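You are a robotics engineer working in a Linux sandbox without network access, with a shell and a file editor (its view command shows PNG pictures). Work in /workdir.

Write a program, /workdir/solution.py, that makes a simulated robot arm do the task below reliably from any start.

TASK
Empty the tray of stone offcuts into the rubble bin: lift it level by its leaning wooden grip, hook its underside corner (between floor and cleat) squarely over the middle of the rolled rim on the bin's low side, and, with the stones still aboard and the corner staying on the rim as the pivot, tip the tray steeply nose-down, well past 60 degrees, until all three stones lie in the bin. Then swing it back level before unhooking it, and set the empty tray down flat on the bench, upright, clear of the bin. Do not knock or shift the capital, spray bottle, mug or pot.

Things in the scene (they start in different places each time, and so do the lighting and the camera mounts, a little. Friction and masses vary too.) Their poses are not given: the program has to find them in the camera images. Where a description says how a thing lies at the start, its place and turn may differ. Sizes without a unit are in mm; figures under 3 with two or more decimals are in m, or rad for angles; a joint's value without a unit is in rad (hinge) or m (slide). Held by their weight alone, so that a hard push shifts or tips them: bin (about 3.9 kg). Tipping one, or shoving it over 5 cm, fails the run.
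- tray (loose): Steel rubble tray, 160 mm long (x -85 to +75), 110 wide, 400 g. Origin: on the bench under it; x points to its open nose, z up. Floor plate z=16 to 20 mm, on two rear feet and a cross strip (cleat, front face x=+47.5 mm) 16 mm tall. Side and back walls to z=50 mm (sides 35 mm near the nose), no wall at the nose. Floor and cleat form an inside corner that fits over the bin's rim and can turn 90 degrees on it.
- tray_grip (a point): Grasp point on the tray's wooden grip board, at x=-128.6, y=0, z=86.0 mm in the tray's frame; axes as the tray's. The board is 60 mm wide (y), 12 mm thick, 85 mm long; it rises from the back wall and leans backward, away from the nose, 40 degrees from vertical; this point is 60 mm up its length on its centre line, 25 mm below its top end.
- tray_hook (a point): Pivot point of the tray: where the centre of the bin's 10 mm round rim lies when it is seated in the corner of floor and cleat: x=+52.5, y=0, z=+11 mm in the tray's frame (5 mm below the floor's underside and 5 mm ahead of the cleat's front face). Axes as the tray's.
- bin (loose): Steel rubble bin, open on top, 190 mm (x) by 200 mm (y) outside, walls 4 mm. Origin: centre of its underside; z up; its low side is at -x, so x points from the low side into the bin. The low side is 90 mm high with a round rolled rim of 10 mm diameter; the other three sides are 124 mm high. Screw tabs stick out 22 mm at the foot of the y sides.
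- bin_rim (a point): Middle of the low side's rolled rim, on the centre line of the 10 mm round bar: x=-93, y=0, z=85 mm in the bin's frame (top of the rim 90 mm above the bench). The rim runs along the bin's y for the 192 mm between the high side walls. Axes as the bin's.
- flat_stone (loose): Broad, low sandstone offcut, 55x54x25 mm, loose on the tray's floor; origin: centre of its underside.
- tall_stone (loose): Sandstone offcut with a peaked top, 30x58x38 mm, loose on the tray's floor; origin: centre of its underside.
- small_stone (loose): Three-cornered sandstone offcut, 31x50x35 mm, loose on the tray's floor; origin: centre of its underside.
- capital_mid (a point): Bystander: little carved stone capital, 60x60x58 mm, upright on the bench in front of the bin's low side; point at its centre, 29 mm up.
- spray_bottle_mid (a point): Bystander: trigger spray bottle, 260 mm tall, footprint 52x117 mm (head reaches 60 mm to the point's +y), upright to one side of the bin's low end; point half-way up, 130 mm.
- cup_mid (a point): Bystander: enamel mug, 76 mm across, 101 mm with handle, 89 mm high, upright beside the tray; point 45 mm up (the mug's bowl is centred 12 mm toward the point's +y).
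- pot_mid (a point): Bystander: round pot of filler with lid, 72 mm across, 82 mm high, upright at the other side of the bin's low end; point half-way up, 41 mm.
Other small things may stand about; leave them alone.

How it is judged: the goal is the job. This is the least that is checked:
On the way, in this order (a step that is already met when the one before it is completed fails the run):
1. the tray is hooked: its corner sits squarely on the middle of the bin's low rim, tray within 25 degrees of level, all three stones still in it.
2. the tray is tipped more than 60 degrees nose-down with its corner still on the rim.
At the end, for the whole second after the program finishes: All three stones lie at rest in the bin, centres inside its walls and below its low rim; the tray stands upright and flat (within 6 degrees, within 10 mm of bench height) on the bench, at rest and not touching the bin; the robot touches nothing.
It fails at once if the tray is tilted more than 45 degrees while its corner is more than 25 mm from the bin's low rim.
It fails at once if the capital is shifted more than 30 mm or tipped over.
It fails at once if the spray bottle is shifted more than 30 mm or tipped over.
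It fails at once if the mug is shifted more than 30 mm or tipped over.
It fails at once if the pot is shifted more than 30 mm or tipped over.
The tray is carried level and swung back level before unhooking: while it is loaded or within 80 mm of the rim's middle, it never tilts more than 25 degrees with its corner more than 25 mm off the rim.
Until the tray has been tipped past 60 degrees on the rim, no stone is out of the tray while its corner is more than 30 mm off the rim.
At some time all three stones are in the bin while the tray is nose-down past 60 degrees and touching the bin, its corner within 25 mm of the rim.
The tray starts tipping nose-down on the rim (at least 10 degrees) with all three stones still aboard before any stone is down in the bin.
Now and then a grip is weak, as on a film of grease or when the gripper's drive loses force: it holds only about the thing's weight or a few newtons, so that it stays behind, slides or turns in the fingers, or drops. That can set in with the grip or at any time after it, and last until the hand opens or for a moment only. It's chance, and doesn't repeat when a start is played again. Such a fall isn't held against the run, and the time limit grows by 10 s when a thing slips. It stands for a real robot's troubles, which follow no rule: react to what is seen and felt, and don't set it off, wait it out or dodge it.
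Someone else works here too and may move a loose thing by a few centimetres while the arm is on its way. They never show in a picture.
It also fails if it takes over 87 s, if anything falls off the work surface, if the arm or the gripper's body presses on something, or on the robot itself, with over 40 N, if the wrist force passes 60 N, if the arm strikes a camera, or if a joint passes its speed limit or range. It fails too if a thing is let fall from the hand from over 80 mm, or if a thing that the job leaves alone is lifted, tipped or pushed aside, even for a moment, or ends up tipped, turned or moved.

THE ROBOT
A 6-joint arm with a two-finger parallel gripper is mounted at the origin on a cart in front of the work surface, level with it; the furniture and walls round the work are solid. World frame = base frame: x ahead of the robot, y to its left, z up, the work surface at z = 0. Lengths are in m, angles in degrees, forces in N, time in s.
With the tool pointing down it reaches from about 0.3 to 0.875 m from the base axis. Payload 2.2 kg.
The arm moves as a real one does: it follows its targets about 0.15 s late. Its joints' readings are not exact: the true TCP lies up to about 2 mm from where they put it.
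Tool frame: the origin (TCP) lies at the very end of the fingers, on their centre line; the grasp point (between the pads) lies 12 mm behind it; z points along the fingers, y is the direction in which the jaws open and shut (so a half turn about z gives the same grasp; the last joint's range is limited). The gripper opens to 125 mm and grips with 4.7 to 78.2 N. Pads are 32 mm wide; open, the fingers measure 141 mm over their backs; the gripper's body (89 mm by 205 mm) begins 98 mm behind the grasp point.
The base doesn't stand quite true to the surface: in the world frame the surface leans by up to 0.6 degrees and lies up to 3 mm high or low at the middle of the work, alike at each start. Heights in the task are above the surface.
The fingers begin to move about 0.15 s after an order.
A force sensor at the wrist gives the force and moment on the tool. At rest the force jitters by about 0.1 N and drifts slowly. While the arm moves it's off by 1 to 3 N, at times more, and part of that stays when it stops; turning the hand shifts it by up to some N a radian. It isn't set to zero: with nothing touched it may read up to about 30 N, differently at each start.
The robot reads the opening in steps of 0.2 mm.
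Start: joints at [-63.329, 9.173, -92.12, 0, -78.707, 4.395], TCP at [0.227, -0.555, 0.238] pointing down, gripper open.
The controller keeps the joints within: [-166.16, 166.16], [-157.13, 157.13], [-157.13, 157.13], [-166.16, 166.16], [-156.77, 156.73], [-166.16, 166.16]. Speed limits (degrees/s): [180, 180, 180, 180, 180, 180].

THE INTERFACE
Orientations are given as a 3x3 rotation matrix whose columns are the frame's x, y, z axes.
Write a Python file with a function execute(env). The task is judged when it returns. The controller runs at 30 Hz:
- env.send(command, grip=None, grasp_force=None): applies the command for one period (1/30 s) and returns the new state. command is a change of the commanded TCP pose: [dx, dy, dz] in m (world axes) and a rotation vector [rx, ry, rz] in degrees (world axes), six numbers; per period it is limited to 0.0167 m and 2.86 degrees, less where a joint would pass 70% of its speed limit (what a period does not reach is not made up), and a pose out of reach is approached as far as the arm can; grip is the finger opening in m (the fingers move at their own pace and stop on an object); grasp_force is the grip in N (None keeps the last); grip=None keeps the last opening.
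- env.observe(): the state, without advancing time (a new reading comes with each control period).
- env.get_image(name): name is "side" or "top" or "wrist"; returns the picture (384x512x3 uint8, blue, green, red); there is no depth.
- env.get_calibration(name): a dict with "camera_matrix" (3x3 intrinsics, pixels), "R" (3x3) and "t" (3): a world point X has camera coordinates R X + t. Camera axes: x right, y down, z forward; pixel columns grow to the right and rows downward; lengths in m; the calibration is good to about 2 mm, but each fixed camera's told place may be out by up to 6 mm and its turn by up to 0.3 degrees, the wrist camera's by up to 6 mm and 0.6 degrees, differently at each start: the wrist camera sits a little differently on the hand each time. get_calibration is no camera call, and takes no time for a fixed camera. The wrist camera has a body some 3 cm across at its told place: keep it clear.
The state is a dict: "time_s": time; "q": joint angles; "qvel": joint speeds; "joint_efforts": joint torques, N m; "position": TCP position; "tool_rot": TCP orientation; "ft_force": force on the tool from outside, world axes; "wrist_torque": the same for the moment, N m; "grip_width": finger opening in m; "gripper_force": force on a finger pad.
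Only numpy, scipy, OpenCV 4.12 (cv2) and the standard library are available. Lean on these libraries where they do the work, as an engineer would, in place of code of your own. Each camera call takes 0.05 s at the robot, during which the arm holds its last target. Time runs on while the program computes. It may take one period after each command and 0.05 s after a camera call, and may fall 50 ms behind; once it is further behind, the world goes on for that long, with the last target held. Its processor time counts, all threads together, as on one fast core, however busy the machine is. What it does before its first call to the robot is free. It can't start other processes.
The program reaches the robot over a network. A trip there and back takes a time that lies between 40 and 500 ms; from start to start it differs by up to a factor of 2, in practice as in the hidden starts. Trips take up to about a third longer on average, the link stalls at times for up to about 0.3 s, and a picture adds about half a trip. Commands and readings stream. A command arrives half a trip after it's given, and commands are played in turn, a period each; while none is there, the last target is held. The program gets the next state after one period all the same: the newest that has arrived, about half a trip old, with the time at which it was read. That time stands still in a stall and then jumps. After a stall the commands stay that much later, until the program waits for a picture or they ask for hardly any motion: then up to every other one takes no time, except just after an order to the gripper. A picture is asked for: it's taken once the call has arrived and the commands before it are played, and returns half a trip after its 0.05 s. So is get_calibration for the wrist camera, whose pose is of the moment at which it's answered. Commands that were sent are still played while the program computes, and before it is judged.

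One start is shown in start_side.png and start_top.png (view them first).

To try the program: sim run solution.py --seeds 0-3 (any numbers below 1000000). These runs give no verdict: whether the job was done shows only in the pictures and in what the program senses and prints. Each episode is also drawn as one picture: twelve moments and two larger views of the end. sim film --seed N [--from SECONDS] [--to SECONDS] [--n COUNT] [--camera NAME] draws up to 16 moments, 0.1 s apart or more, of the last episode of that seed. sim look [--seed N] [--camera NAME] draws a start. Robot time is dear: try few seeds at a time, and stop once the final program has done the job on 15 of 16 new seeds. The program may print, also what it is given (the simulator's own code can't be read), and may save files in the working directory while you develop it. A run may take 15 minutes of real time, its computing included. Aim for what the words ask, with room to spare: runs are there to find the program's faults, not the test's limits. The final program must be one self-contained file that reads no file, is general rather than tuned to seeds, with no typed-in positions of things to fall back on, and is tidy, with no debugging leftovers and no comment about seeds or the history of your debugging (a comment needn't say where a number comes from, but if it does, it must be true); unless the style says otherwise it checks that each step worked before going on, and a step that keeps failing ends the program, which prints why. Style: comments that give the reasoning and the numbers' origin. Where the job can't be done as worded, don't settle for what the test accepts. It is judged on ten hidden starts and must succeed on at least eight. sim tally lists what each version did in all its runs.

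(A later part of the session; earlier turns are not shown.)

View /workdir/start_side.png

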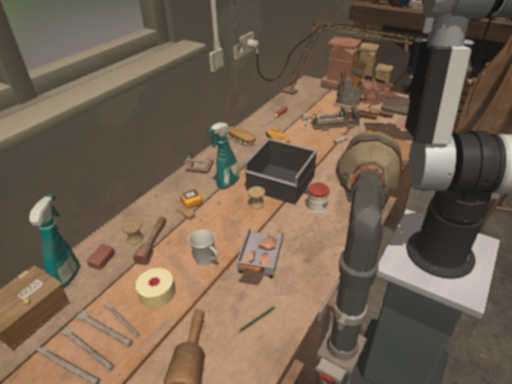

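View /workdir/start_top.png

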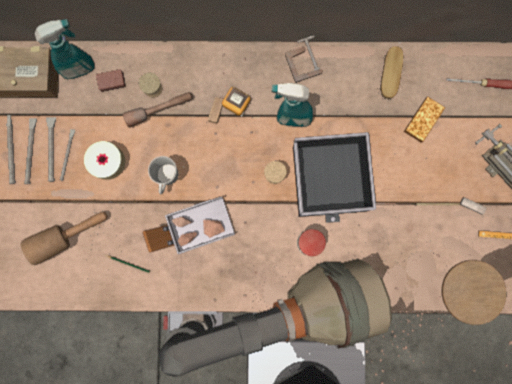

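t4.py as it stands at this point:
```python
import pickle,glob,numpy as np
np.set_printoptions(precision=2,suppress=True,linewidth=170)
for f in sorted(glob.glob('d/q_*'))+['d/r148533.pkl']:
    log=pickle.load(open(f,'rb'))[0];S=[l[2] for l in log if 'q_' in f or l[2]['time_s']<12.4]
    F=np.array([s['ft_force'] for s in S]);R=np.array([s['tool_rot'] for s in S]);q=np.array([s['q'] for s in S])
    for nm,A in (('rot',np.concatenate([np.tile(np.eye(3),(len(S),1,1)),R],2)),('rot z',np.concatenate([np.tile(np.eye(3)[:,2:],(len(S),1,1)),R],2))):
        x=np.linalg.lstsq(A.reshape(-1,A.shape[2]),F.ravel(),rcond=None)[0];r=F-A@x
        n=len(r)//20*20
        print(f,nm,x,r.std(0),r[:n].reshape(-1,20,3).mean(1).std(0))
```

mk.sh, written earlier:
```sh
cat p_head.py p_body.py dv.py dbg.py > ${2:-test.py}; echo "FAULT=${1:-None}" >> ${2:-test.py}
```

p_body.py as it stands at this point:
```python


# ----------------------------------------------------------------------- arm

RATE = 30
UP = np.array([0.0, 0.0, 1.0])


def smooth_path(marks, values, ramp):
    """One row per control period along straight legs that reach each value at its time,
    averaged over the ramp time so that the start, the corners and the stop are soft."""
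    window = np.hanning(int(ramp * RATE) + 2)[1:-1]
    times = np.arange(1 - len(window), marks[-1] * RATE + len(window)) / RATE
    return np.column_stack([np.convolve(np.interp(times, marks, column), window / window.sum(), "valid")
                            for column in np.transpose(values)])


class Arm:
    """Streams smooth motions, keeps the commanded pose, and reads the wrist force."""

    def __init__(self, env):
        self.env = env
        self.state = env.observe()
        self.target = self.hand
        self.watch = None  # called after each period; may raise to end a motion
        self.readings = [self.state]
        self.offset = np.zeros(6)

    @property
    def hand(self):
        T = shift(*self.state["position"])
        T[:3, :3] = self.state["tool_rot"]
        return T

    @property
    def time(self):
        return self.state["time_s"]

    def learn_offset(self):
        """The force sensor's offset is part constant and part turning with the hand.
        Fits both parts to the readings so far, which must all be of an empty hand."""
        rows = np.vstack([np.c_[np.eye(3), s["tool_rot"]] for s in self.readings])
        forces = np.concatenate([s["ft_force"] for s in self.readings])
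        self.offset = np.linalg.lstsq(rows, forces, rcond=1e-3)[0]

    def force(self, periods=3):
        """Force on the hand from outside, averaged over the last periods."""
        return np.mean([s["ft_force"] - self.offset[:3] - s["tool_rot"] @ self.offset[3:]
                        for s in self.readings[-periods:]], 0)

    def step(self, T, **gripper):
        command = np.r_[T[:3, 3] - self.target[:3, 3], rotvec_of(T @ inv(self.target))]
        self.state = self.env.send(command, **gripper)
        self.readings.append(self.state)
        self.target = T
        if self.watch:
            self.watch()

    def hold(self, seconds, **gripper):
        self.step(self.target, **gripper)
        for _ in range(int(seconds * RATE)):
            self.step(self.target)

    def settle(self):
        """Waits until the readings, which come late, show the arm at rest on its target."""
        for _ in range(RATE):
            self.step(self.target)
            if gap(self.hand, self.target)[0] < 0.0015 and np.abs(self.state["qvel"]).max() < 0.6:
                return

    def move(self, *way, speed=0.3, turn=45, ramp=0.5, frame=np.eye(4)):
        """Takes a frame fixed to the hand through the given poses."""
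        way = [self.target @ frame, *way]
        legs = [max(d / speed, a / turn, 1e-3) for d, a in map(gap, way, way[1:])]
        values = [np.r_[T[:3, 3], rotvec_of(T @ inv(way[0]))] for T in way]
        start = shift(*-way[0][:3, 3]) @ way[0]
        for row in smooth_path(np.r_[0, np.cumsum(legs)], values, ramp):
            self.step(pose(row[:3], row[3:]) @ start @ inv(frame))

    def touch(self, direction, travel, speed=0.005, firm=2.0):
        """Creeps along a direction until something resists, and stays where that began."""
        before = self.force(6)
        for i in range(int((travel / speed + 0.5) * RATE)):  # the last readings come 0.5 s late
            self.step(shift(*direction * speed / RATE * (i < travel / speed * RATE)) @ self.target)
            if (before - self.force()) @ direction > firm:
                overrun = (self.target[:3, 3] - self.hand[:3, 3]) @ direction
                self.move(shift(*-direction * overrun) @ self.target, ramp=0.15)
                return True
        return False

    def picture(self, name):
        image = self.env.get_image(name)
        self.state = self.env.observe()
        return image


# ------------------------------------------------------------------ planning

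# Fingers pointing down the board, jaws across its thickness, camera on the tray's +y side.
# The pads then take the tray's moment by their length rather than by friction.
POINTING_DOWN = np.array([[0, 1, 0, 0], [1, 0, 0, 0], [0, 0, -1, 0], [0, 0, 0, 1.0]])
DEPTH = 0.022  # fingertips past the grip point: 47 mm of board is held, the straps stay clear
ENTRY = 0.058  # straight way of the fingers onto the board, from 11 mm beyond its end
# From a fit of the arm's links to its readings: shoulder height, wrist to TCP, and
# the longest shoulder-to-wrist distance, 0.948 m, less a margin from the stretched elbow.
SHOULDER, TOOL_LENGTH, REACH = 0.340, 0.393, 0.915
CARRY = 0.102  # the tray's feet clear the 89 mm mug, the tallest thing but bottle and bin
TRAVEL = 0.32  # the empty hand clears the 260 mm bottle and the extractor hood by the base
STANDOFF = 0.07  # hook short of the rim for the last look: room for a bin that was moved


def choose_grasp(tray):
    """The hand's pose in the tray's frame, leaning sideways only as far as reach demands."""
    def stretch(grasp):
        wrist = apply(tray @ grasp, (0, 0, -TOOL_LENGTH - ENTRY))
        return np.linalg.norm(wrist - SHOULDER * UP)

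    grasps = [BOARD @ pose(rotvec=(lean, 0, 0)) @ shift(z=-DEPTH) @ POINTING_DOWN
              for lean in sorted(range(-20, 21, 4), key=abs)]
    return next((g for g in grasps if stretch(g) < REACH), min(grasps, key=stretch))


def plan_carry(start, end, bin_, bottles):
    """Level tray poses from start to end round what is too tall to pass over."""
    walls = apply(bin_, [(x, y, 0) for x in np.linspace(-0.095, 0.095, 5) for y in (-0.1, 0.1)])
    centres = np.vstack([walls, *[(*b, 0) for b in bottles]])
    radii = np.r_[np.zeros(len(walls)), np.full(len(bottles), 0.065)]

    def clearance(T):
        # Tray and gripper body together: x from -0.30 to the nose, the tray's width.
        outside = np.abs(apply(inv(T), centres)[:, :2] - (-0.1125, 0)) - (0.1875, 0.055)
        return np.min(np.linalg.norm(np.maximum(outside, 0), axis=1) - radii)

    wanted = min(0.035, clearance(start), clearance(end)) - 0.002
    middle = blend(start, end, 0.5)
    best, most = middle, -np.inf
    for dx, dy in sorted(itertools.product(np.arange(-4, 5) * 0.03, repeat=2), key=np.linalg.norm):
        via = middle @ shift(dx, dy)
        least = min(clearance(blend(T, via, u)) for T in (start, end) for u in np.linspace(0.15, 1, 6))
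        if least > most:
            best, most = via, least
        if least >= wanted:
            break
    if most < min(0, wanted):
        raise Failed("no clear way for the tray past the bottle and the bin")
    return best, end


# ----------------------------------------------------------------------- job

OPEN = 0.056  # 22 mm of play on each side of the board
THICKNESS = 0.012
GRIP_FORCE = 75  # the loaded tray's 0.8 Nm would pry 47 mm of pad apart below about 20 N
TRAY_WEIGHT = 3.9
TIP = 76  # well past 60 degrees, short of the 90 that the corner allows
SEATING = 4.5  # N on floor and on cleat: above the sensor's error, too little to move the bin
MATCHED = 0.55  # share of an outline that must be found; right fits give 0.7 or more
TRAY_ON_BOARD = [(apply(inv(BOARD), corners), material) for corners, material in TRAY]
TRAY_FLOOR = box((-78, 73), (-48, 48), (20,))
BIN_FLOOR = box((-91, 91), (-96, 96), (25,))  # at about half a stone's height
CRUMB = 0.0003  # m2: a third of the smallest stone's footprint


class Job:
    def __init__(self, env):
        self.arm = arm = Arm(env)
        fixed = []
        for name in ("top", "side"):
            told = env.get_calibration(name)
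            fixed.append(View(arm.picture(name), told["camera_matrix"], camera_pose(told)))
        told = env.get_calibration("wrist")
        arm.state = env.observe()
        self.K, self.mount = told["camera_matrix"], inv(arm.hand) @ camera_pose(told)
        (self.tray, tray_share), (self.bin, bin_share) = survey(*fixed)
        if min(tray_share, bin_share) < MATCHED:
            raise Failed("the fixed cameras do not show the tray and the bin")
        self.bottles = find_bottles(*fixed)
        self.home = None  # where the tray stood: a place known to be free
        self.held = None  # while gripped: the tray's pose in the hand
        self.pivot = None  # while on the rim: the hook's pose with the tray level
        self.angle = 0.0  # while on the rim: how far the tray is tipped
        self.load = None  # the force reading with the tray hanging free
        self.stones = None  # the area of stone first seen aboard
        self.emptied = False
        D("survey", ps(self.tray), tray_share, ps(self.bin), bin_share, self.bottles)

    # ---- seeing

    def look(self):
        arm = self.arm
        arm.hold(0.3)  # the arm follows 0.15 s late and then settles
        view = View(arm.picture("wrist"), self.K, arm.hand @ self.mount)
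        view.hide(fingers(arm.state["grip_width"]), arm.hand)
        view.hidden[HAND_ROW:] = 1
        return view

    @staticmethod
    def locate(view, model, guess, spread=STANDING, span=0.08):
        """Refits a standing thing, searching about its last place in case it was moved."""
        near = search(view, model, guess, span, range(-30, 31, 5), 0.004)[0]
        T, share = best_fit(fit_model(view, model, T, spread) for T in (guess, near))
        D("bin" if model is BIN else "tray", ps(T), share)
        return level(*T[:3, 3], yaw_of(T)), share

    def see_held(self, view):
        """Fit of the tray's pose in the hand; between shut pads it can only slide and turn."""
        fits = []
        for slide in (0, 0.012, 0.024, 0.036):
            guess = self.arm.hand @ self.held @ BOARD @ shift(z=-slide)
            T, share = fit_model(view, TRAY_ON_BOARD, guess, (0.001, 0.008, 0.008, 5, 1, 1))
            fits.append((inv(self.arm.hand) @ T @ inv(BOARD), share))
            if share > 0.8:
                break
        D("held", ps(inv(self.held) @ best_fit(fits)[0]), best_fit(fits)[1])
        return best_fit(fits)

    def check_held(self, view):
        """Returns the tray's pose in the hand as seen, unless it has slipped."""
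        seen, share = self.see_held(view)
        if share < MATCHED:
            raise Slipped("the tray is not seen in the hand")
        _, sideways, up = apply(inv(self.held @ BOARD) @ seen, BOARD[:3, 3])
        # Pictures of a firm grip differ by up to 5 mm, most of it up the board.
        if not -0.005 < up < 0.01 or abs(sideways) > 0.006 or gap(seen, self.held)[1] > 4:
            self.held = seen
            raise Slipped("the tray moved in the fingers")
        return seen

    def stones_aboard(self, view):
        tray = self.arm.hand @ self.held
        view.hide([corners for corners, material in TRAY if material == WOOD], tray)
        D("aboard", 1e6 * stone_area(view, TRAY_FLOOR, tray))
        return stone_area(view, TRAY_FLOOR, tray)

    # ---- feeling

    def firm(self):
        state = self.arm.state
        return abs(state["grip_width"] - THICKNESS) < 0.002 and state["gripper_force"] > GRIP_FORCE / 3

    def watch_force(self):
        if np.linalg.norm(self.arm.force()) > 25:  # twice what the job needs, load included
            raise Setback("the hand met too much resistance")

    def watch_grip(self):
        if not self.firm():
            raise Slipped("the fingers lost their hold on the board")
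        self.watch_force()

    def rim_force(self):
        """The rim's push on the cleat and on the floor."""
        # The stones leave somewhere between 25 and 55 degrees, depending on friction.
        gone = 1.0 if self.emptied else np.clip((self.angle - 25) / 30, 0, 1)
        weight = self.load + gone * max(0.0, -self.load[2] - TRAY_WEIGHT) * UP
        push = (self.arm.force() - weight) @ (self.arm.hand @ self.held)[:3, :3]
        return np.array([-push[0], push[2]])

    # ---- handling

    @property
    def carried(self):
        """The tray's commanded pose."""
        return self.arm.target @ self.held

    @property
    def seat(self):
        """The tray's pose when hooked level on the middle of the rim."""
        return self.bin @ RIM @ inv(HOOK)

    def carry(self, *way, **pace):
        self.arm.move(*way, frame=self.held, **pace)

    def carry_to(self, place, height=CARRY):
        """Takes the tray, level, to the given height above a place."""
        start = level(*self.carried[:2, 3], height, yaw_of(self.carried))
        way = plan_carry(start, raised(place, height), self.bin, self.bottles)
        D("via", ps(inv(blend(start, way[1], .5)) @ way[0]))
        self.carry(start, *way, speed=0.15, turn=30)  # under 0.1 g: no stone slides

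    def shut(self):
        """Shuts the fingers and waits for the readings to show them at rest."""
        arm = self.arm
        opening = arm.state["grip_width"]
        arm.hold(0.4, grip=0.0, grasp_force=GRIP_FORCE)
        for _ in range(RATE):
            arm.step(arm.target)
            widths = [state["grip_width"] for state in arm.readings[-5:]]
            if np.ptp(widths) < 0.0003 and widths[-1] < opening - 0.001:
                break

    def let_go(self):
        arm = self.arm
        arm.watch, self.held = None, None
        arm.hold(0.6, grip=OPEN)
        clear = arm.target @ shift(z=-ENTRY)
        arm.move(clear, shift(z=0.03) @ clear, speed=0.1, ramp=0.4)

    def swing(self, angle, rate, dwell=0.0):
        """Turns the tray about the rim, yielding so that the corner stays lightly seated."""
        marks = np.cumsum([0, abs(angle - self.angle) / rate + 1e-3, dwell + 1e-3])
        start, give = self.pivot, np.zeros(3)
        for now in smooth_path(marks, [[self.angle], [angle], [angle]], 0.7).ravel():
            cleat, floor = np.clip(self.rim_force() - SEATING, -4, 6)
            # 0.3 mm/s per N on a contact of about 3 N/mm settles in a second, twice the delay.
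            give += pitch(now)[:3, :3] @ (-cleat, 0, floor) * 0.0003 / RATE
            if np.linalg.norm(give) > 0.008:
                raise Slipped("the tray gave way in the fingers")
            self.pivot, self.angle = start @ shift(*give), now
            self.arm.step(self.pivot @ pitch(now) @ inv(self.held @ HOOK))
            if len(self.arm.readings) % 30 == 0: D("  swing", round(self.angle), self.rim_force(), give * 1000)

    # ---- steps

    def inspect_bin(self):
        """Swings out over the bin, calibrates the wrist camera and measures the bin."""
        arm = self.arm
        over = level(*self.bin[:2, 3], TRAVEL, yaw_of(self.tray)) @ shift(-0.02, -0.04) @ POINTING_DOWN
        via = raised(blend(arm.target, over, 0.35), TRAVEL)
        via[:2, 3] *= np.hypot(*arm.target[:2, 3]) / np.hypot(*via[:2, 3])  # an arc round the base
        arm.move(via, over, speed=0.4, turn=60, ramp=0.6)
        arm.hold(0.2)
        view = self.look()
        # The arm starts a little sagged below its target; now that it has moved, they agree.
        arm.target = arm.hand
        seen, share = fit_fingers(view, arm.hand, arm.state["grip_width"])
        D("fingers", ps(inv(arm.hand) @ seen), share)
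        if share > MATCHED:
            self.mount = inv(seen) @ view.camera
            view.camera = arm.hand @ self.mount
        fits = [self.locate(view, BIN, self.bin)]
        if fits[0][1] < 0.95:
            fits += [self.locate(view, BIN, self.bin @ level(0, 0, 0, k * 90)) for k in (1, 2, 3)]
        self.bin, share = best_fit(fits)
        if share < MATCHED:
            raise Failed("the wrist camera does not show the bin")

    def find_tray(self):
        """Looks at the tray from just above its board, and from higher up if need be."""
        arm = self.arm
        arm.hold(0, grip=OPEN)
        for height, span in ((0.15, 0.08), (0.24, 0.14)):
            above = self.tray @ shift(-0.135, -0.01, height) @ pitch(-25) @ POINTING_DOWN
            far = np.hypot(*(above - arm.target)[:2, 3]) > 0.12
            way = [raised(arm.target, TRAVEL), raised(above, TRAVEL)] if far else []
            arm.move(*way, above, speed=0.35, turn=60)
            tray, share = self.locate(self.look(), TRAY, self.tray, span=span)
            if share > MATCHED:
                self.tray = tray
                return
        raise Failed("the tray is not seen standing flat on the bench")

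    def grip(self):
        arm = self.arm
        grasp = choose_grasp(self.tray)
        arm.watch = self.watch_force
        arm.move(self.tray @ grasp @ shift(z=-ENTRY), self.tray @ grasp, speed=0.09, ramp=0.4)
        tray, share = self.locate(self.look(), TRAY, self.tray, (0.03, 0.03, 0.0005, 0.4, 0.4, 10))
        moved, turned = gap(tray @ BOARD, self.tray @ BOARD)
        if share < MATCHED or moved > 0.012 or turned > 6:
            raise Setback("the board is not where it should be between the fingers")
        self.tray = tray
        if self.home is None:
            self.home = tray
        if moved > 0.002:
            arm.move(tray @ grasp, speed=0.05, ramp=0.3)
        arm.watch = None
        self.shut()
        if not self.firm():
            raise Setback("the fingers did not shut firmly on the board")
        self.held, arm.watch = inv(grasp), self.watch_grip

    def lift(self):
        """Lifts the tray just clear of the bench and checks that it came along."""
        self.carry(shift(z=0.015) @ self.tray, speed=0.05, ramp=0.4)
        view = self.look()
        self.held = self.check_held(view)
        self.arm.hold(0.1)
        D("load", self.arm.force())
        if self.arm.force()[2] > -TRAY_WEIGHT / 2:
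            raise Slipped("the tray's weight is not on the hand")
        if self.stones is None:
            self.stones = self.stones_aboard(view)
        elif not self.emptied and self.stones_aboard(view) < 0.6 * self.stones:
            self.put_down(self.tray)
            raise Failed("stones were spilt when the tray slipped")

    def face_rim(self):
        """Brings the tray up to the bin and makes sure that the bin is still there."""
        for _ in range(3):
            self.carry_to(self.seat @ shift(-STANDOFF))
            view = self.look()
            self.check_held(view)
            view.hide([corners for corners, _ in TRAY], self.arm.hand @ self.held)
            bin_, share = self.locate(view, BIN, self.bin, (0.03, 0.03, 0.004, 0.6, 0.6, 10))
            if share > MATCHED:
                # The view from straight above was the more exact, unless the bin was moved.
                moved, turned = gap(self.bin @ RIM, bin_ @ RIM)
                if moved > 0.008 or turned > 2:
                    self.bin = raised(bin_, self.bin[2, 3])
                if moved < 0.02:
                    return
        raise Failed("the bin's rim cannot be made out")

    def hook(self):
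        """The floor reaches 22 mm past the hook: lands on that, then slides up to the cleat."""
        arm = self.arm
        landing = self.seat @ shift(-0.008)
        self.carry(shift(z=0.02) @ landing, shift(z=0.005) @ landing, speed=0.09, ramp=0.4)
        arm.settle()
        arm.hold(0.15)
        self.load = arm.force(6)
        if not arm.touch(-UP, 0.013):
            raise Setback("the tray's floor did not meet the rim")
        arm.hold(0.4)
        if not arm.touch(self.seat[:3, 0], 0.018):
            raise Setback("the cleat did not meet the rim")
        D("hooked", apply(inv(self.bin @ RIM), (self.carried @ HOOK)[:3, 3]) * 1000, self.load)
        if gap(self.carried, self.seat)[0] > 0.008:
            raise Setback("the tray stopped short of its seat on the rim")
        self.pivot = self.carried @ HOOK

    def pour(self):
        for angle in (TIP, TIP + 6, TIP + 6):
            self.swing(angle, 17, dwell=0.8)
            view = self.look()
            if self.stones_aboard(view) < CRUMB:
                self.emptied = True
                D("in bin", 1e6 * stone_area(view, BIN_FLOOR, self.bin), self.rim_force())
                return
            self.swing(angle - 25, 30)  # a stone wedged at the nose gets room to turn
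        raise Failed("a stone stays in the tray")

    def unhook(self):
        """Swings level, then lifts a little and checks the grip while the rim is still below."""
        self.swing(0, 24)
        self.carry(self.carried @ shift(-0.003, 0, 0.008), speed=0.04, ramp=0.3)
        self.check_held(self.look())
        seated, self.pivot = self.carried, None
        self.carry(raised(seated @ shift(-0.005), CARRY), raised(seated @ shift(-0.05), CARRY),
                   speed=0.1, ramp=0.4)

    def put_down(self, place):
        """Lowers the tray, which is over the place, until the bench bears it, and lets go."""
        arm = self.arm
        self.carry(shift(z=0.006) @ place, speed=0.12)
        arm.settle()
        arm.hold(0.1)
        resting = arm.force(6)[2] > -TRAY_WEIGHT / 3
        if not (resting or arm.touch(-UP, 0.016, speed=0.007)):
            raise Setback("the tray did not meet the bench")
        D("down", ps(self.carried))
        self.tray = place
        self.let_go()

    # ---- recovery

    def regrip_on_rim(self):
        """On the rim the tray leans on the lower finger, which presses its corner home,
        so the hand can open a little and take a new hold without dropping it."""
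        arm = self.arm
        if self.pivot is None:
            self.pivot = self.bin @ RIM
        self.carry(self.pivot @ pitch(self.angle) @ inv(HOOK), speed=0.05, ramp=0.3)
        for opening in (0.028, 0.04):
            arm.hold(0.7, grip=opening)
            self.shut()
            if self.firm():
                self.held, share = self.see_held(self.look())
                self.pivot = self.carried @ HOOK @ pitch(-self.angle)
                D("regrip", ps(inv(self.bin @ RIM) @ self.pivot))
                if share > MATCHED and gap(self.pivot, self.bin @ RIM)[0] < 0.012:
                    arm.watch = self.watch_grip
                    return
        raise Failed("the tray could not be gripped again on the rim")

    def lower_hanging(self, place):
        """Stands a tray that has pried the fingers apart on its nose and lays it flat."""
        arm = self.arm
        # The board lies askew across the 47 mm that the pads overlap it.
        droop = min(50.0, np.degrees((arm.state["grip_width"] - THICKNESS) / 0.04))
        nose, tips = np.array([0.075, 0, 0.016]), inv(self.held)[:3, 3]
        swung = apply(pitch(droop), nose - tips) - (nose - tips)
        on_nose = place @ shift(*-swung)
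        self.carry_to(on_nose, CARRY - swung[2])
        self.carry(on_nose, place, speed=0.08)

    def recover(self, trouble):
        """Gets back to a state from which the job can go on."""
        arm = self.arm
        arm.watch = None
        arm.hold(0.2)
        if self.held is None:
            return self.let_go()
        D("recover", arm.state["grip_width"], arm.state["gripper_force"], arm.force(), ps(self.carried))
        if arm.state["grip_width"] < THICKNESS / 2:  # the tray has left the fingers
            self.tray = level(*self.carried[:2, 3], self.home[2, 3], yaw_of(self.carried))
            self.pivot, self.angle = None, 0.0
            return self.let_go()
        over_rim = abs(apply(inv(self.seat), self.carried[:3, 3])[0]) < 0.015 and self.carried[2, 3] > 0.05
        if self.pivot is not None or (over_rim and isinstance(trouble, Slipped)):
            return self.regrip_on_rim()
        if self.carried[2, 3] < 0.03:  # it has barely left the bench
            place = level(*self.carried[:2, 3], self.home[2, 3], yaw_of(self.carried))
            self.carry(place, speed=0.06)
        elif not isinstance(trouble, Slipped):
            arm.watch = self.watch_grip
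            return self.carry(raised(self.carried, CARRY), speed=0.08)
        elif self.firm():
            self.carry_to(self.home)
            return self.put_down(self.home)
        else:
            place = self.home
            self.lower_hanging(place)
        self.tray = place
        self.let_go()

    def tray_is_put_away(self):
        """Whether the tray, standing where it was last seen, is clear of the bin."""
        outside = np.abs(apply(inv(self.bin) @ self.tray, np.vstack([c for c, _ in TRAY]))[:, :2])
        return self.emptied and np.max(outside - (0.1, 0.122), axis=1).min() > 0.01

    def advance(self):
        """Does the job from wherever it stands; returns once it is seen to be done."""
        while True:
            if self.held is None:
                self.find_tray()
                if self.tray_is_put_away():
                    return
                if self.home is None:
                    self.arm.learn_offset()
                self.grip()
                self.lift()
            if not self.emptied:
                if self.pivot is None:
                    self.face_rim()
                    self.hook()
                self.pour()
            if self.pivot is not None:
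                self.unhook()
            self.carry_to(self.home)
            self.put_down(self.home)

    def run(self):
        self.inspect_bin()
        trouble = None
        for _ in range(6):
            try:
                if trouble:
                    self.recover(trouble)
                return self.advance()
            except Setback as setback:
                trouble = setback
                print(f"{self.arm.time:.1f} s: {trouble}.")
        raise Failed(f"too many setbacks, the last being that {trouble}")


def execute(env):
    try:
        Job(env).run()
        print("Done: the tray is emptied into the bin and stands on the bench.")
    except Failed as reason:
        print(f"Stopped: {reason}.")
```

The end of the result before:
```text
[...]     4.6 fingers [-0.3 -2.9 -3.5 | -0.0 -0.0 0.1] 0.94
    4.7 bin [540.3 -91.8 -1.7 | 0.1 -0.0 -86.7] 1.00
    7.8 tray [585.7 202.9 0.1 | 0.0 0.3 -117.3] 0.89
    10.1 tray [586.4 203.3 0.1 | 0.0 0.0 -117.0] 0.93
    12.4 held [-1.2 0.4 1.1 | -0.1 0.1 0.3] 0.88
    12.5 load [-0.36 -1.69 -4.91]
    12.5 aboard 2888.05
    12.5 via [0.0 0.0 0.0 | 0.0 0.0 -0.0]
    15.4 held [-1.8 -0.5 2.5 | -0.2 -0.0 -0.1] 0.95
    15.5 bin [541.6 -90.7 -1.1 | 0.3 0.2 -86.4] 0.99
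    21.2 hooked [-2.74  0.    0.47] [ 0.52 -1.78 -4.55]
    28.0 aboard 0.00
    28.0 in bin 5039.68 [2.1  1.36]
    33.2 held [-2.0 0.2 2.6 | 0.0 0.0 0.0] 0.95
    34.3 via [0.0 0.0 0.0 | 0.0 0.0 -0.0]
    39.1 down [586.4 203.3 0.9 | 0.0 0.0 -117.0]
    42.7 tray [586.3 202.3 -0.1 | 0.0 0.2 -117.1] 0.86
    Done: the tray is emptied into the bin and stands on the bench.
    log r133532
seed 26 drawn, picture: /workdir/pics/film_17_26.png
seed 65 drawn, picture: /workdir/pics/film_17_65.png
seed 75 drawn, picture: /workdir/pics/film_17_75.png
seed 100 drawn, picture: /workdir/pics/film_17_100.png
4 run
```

```bash
cd /workdir; cat > t4.py <<'E'
import pickle,glob,numpy as np,cv2
np.set_printoptions(precision=2,suppress=True,linewidth=170)
for f in 'r102555 r138058 r118853 r133532 r112800 r174692'.split():
    log=pickle.load(open('d/%s.pkl'%f,'rb'))[0]
    k=next(i for i,l in enumerate(log) if l[1].get('grip')==0)
    S=[l[2] for l in log]
    F=np.array([s['ft_force'] for s in S]);R=np.array([s['tool_rot'] for s in S])
    A=np.concatenate([np.tile(np.eye(3),(len(S),1,1)),R],2)
    for n in (k-50,k):
        x=np.linalg.lstsq(A[:n].reshape(-1,6),F[:n].ravel(),rcond=1e-3)[0];r=F-A@x
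        print(f,x,'pre',r[k-5:k].mean(0),'end',r[-5:].mean(0),'rms',r[:k].std(0))
ims=[]
for f in 'r102555 r138058'.split():
    sh=pickle.load(open('d/%s.pkl'%f,'rb'))[1]
    ims.append(np.hstack([cv2.resize(sh[i][1][120:300,210:370],None,fx=4,fy=4,interpolation=cv2.INTER_CUBIC) for i in (5,6,8)]))
im=np.vstack(ims)
im[::80]=(0,255,0);im[:,::80]=(0,255,0)
cv2.imwrite('m.png',im)
E
python3 t4.py
```

View /workdir/m.png

```text
r102555 [ 7.85 -7.56 -6.12  2.97  0.83 -1.3 ] pre [ 0.14 -0.68 -0.42] end [ 0.56 -0.49  0.05] rms [0.86 1.05 0.95]
r102555 [ 7.86 -7.69 -5.61  2.95  0.69 -0.72] pre [-0.   -0.32 -0.4 ] end [ 0.5  -0.25  0.12] rms [0.86 1.03 0.95]
r138058 [ 3.6  -1.78 -3.12  0.29 -0.16  1.36] pre [ 0.01 -0.81 -0.01] end [ 0.6  -0.75  0.3 ] rms [0.85 0.97 0.98]
r138058 [ 3.59 -1.83 -2.92  0.26 -0.2   1.53] pre [ 0.   -0.67 -0.05] end [ 0.61 -0.65  0.28] rms [0.85 0.97 0.98]
r118853 [ 1.46 -3.63 -8.01 -1.95 -1.08 -5.18] pre [ 0.94 -1.37 -0.  ] end [ 0.52 -1.12 -0.21] rms [0.84 1.14 0.97]
r118853 [ 1.39 -3.72 -6.51 -1.93 -1.21 -3.65] pre [ 0.41 -0.64 -0.25] end [ 0.19 -0.62 -0.3 ] rms [0.79 1.12 0.98]
r133532 [ 1.82  6.07 -5.84  0.19  1.95 -1.77] pre [-0.59 -1.79 -0.19] end [ 0.23 -1.52  0.93] rms [0.94 1.14 0.99]
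r133532 [ 1.7   5.79 -4.33  0.08  1.59 -0.27] pre [-0.33 -0.81 -0.33] end [ 0.58 -0.99  0.92] rms [0.92 1.08 0.99]
r112800 [  9.04 -16.15  -4.92  -3.52   0.77  -1.01] pre [-0.14 -1.57 -0.36] end [ 0.1  -1.22  0.44] rms [0.84 1.13 0.85]
r112800 [  8.93 -16.19  -3.58  -3.44   0.62   0.33] pre [-0.16 -0.79 -0.58] end [ 0.07 -0.44  0.22] rms [0.84 1.09 0.85]
r174692 [ 6.9  -5.97 -1.9   0.71  0.03 -0.5 ] pre [ 0.12 -0.89  0.25] end [-0.14 -0.68  0.11] rms [0.85 1.11 0.97]
r174692 [ 6.89 -6.   -1.53  0.7  -0.01 -0.12] pre [ 0.08 -0.65  0.2 ] end [-0.18 -0.43  0.06] rms [0.85 1.1  0.97]
```

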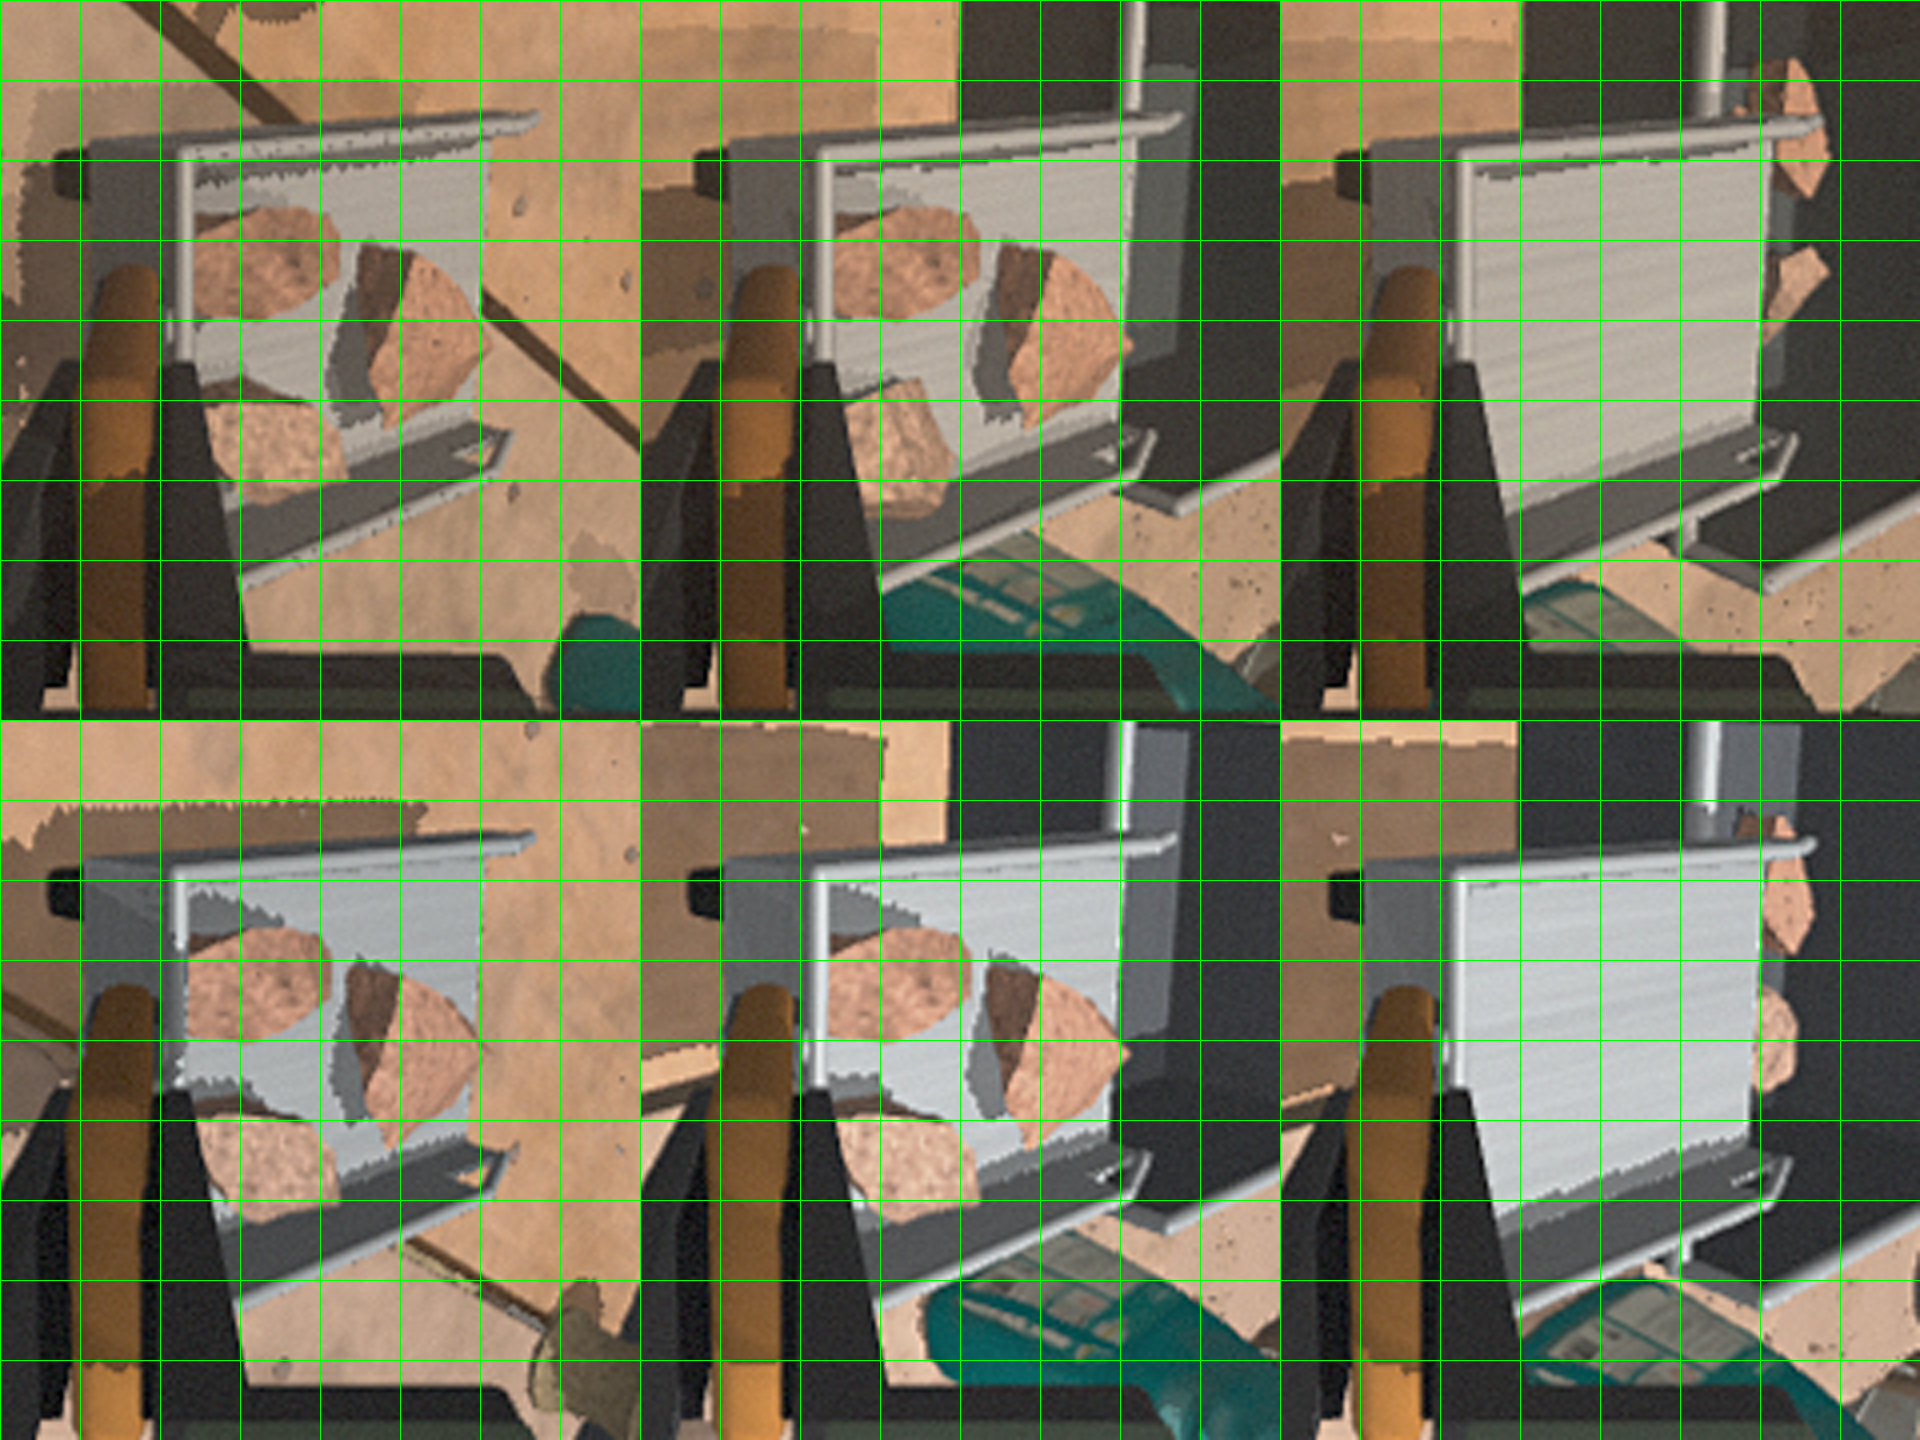

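```bash
cd /workdir; python3 - <<'E'
s=open('p_body.py').read()
s=s.replace('''    def force(self, periods=3):''','''    def tare(self):
        """Takes the present force, with the hand empty and at rest, as zero."""
        self.offset[:3] += self.force(4)

    def force(self, periods=3):''')
s=s.replace('''                if self.home is None:
                    self.arm.learn_offset()
''','')
s=s.replace('''        arm.watch = self.watch_force
        arm.move(self.tray @ grasp''','''        arm.tare()
        arm.watch = self.watch_force
        arm.move(self.tray @ grasp''')
s=s.replace('''            self.home = tray
        if moved''','''            self.home = tray
            arm.learn_offset()
        arm.hold(0.1)
        arm.tare()
        if moved''')
s=s.replace("TRAY_WEIGHT = 3.9\n","BORNE = 1.5  # N: the hand bears the tray (3.9 N when empty) if it feels more than this\n")
s=s.replace("> -TRAY_WEIGHT / 2:","> -BORNE:").replace("> -TRAY_WEIGHT / 3","> -BORNE")
s=s.replace('''        # The stones leave somewhere between 25 and 55 degrees, depending on friction.
''','''        # The stones, about a third of the load, leave between some 25 and 55 degrees.
''').replace("self.load + gone * max(0.0, -self.load[2] - TRAY_WEIGHT) * UP","self.load - gone * self.load[2] / 3 * UP")
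s=s.replace("abs(sideways) > 0.006 or gap(seen, self.held)[1] > 4","abs(sideways) > 0.006 or gap(seen, self.held)[1] > 5").replace("differ by up to 5 mm, most of it up the board.","differ by up to 5 mm, mostly up the board, and 3 degrees.")
open('p_body.py','w').write(s)
E
sh mk.sh "('lift',0.2,99,5)" f1.py;sh mk.sh "('pour',1.5,99,5)" f2.py;sh mk.sh "('unhook',7.5,99,5)" f3.py;sh mk.sh "('hook',2.6,99,5)" f4.py
for i in 1 2 3 4; do sim run f$i.py --seeds 20$i > o$i.txt & done; wait; cat o?.txt | grep -v -e via -e fingers\ \\[ -e survey
```

```text
seed 201: ran (59.29 s, 0.74 s of it while the program computed)
  peaks (forces smoothed over 0.04 s; joint_speed as a share of its limit): {'wrist_N': 12.37, 'joint_speed': 0.32}
  printed:
    4.3 bin [595.8 -88.8 -2.6 | 0.1 -0.1 -72.5] 1.00
    7.5 tray [452.4 232.8 -0.6 | -0.0 0.3 -67.9] 0.89
    9.8 tray [452.0 233.7 -0.6 | 0.0 0.1 -67.7] 0.88
    FAULT at 10.8583
    11.1 s: the fingers lost their hold on the board.
    11.4 recover 0.01 5.00 [-0.21 -0.43 -4.32] [452.1 233.5 11.2 | 0.0 0.0 -67.8]
    15.6 tray [452.1 235.0 -0.7 | -0.0 0.2 -68.0] 0.84
    17.9 tray [451.5 234.8 -0.7 | 0.1 0.2 -67.8] 0.88
    18.9 s: the fingers lost their hold on the board.
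    19.1 recover 0.01 8.40 [ 0.15 -0.35  0.23] [452.1 235.0 -0.6 | -0.0 -0.0 -68.0]
    23.2 tray [452.1 234.7 -0.9 | 0.0 0.2 -67.7] 0.87
    25.5 tray [451.6 234.6 -0.9 | 0.1 0.1 -67.9] 0.89
    27.9 held [-1.9 -0.4 1.8 | 0.1 0.2 -0.3] 0.89
    28.0 load [-0.05 -0.02 -5.65]
    28.0 aboard 3480.23
    30.8 held [-0.4 -1.2 1.2 | -1.2 -0.2 -0.9] 0.94
    30.9 bin [596.0 -91.1 -0.8 | 0.1 0.0 -72.3] 0.97
    36.6 hooked [-0.95  0.    1.25] [ 0.14  0.02 -5.46]
    37.2   swing 3 [6.99 6.25] [-0.55  0.    0.36]
    38.2   swing 20 [2.95 2.11] [ 0.13  0.   -0.65]
    39.2   swing 37 [6.11 3.05] [-0.4   0.   -0.72]
    40.2   swing 54 [ 3.71 -0.23] [-1.08  0.   -1.45]
    41.2   swing 71 [11.11  3.45] [-2.07  0.   -1.2 ]
    42.2   swing 76 [8.92 0.71] [-3.31  0.    0.27]
    43.4 aboard 0.00
    43.4 in bin 6484.89 [ 0.33 -0.47]
    43.6   swing 76 [0.31 1.11] [-0.19  0.   -0.34]
    44.6   swing 55 [0.3  3.76] [-0.19  0.   -1.61]
    45.6   swing 31 [-0.16  4.92] [ 0.76  0.   -2.31]
    46.6   swing 7 [-0.34  4.48] [ 1.93  0.   -2.61]
    48.6 held [-0.4 -1.7 1.0 | -1.0 -0.2 -1.0] 0.86
    54.3 down [452.0 233.7 1.2 | -0.0 0.0 -67.7]
    57.8 tray [452.9 232.4 -1.0 | 0.0 0.2 -67.7] 0.86
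    Done: the tray is emptied into the bin and stands on the bench.
    log r109108
seed 201 drawn, picture: /workdir/pics/film_21_201.png
1 run
seed 202: ran (46.94 s, 0.56 s of it while the program computed)
  peaks (forces smoothed over 0.04 s; joint_speed as a share of its limit): {'wrist_N': 12.49, 'joint_speed': 0.36}
  printed:
    4.7 bin [557.0 -97.7 -2.8 | 0.1 -0.1 -68.1] 1.00
    7.9 tray [440.6 251.9 -0.7 | -0.0 0.2 -49.6] 0.90
    10.3 tray [440.4 252.5 -0.6 | 0.0 0.2 -49.6] 0.89
    12.6 held [-2.6 0.6 2.0 | 0.1 0.3 0.0] 0.95
    12.8 load [ 0.27  0.15 -6.3 ]
    12.8 aboard 3757.78
    15.6 held [-0.5 -1.2 1.2 | -1.1 -0.2 -1.0] 0.92
    15.7 bin [558.5 -99.0 -1.7 | -0.0 0.2 -68.0] 0.99
    21.4 hooked [-1.22 -0.    1.43] [ 0.1  -0.1  -6.29]
    21.5   swing 0 [7.79 6.58] [-0.04  0.    0.03]
    22.5   swing 12 [0.08 1.03] [ 0.05  0.   -0.09]
    FAULT at 22.95
    23.2 s: the fingers lost their hold on the board.
    23.4 recover 0.01 5.00 [-1.41  4.51  0.96] [502.5 38.1 94.7 | -0.0 24.4 -68.1]
    25.9 held [1.0 -3.6 0.6 | -1.6 -0.4 -1.5] 0.88
    25.9 regrip [0.3 -4.7 1.4 | -2.1 -0.4 -0.7]
    26.9   swing 35 [8.36 6.27] [-0.49  0.    1.16]
    27.9   swing 52 [4.06 0.99] [-1.12  0.    0.96]
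    28.9   swing 69 [5.82 2.53] [-2.05  0.    0.81]
    29.9   swing 76 [5.36 4.54] [-2.4   0.    1.17]
    31.2 aboard 0.00
    31.2 in bin 5850.46 [-0.21  4.45]
    31.3   swing 76 [-0.31  4.55] [ 0.03  0.   -0.12]
    32.3   swing 58 [-1.23  4.52] [ 0.43  0.   -1.21]
    33.3   swing 34 [0.64 5.22] [ 1.45  0.   -1.86]
    34.3   swing 10 [-1.13  4.67] [ 2.63  0.   -2.12]
    36.4 held [0.3 -0.3 -1.2 | -0.2 0.1 0.1] 0.83
    42.0 down [440.4 252.5 3.0 | 0.0 0.0 -49.6]
    45.5 tray [442.8 251.9 -0.9 | -0.1 0.1 -48.3] 0.91
    Done: the tray is emptied into the bin and stands on the bench.
    log r112055
seed 202 drawn, picture: /workdir/pics/film_18_202.png
1 run
seed 203: ran (45.98 s, 0.53 s of it while the program computed)
  peaks (forces smoothed over 0.04 s; joint_speed as a share of its limit): {'wrist_N': 21.15, 'joint_speed': 0.29}
  printed:
    4.4 bin [576.1 -17.8 -1.8 | 0.1 -0.0 -86.6] 1.00
    7.5 tray [490.7 285.4 -1.0 | -0.1 0.4 -82.7] 0.86
    9.7 tray [489.9 284.8 -1.1 | 0.0 0.3 -82.6] 0.93
    12.0 held [-1.3 -1.0 -0.1 | -0.1 0.4 0.0] 0.95
    12.1 load [ 0.    0.17 -6.69]
    12.1 aboard 3723.14
    14.7 held [-1.7 0.4 2.6 | 0.3 -0.1 0.3] 0.90
    14.7 bin [576.4 -21.6 -3.2 | 0.2 0.3 -86.7] 0.97
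    21.4 hooked [ 1.6   0.   -1.01] [-0.08  0.09 -6.43]
    22.1   swing 7 [2.39 2.6 ] [-0.32  0.    0.25]
    23.1   swing 24 [4.62 1.62] [ 0.14  0.   -0.72]
    24.1   swing 41 [7.44 0.2 ] [-0.91  0.   -1.12]
    25.1   swing 58 [ 8.43 -1.96] [-2.31  0.   -1.33]
    26.1   swing 74 [ 8.34 -1.27] [-3.85  0.   -0.81]
    27.1   swing 76 [ 9.55 -0.26] [-5.42  0.    0.53]
    28.1 aboard 0.00
    28.1 in bin 6522.38 [5.31 0.76]
    28.5   swing 74 [-0.    0.71] [-0.4   0.   -0.48]
    29.5   swing 50 [0.05 4.25] [-0.38  0.   -1.74]
    30.5   swing 26 [-0.69  6.72] [ 0.65  0.   -2.27]
    31.5   swing 3 [-0.46  8.22] [ 1.96  0.   -1.91]
    33.2 held [-1.4 -0.3 1.7 | -0.1 0.1 -0.1] 0.88
    FAULT at 35.5833
    35.8 s: the fingers lost their hold on the board.
    36.0 recover 0.04 4.22 [ 0.16 -0.21 -4.63] [489.9 284.8 101.6 | 0.0 0.0 -82.6]
    44.6 tray [492.9 264.4 -2.0 | -0.0 0.4 -82.4] 0.91
    Done: the tray is emptied into the bin and stands on the bench.
    log r130527
seed 203 drawn, picture: /workdir/pics/film_19_203.png
1 run
seed 204: ran (44.54 s, 0.79 s of it while the program computed)
  peaks (forces smoothed over 0.04 s; joint_speed as a share of its limit): {'wrist_N': 10.88, 'joint_speed': 0.24}
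  printed:
    4.7 bin [660.1 -92.1 -2.5 | 0.2 -0.1 -86.6] 1.00
    7.8 tray [426.6 223.8 -1.1 | -0.0 0.2 -106.9] 0.85
    10.2 tray [426.4 223.0 -1.1 | -0.0 0.4 -107.1] 0.92
    12.5 held [-1.9 -0.2 0.3 | -0.5 0.5 -0.3] 0.92
    12.7 load [ 0.14  0.06 -6.52]
    12.7 aboard 3486.66
    16.1 held [-1.4 0.2 2.4 | -0.2 -0.2 0.1] 0.91
    16.2 bin [660.2 -95.3 -3.2 | -0.1 0.4 -86.6] 0.95
    FAULT at 18.75
    19.0 s: the fingers lost their hold on the board.
    19.2 recover 0.01 4.97 [ 0.11  0.03 -3.38] [650.9 61.1 71.4 | 0.0 0.0 -86.6]
    21.8 held [1.9 -3.0 1.1 | -1.3 -0.7 -1.0] 0.95
    21.8 regrip [1.7 -3.6 1.8 | -1.3 -0.7 -1.0]
    22.1   swing 0 [8.14 9.87] [-0.25  0.    0.37]
    23.1   swing 15 [5.28 5.2 ] [-0.62  0.    1.33]
    24.1   swing 32 [6.63 3.43] [-1.13  0.    1.54]
    25.1   swing 49 [10.58  7.39] [-1.71  0.    2.71]
    26.1   swing 66 [1.02 2.95] [-2.12  0.    3.19]
    27.1   swing 76 [0.68 5.9 ] [-1.73  0.    2.09]
    28.6 aboard 0.00
    28.6 in bin 5735.07 [1.19 6.09]
    29.5   swing 63 [1.4  4.65] [ 0.61  0.   -0.75]
    30.5   swing 39 [-1.55  6.08] [ 1.67  0.   -1.39]
    31.5   swing 15 [3.2  8.25] [ 2.93  0.   -1.36]
    32.5   swing 0 [ 2.15 11.01] [3.62 0.   0.2 ]
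    33.8 held [-0.1 0.4 -2.4 | -0.1 0.6 0.2] 0.98
    39.5 down [426.4 223.0 4.6 | 0.0 0.0 -107.1]
    43.1 tray [427.3 221.1 -2.0 | -0.0 0.1 -106.1] 0.80
    Done: the tray is emptied into the bin and stands on the bench.
    log r129584
seed 204 drawn, picture: /workdir/pics/film_20_204.png
1 run
```

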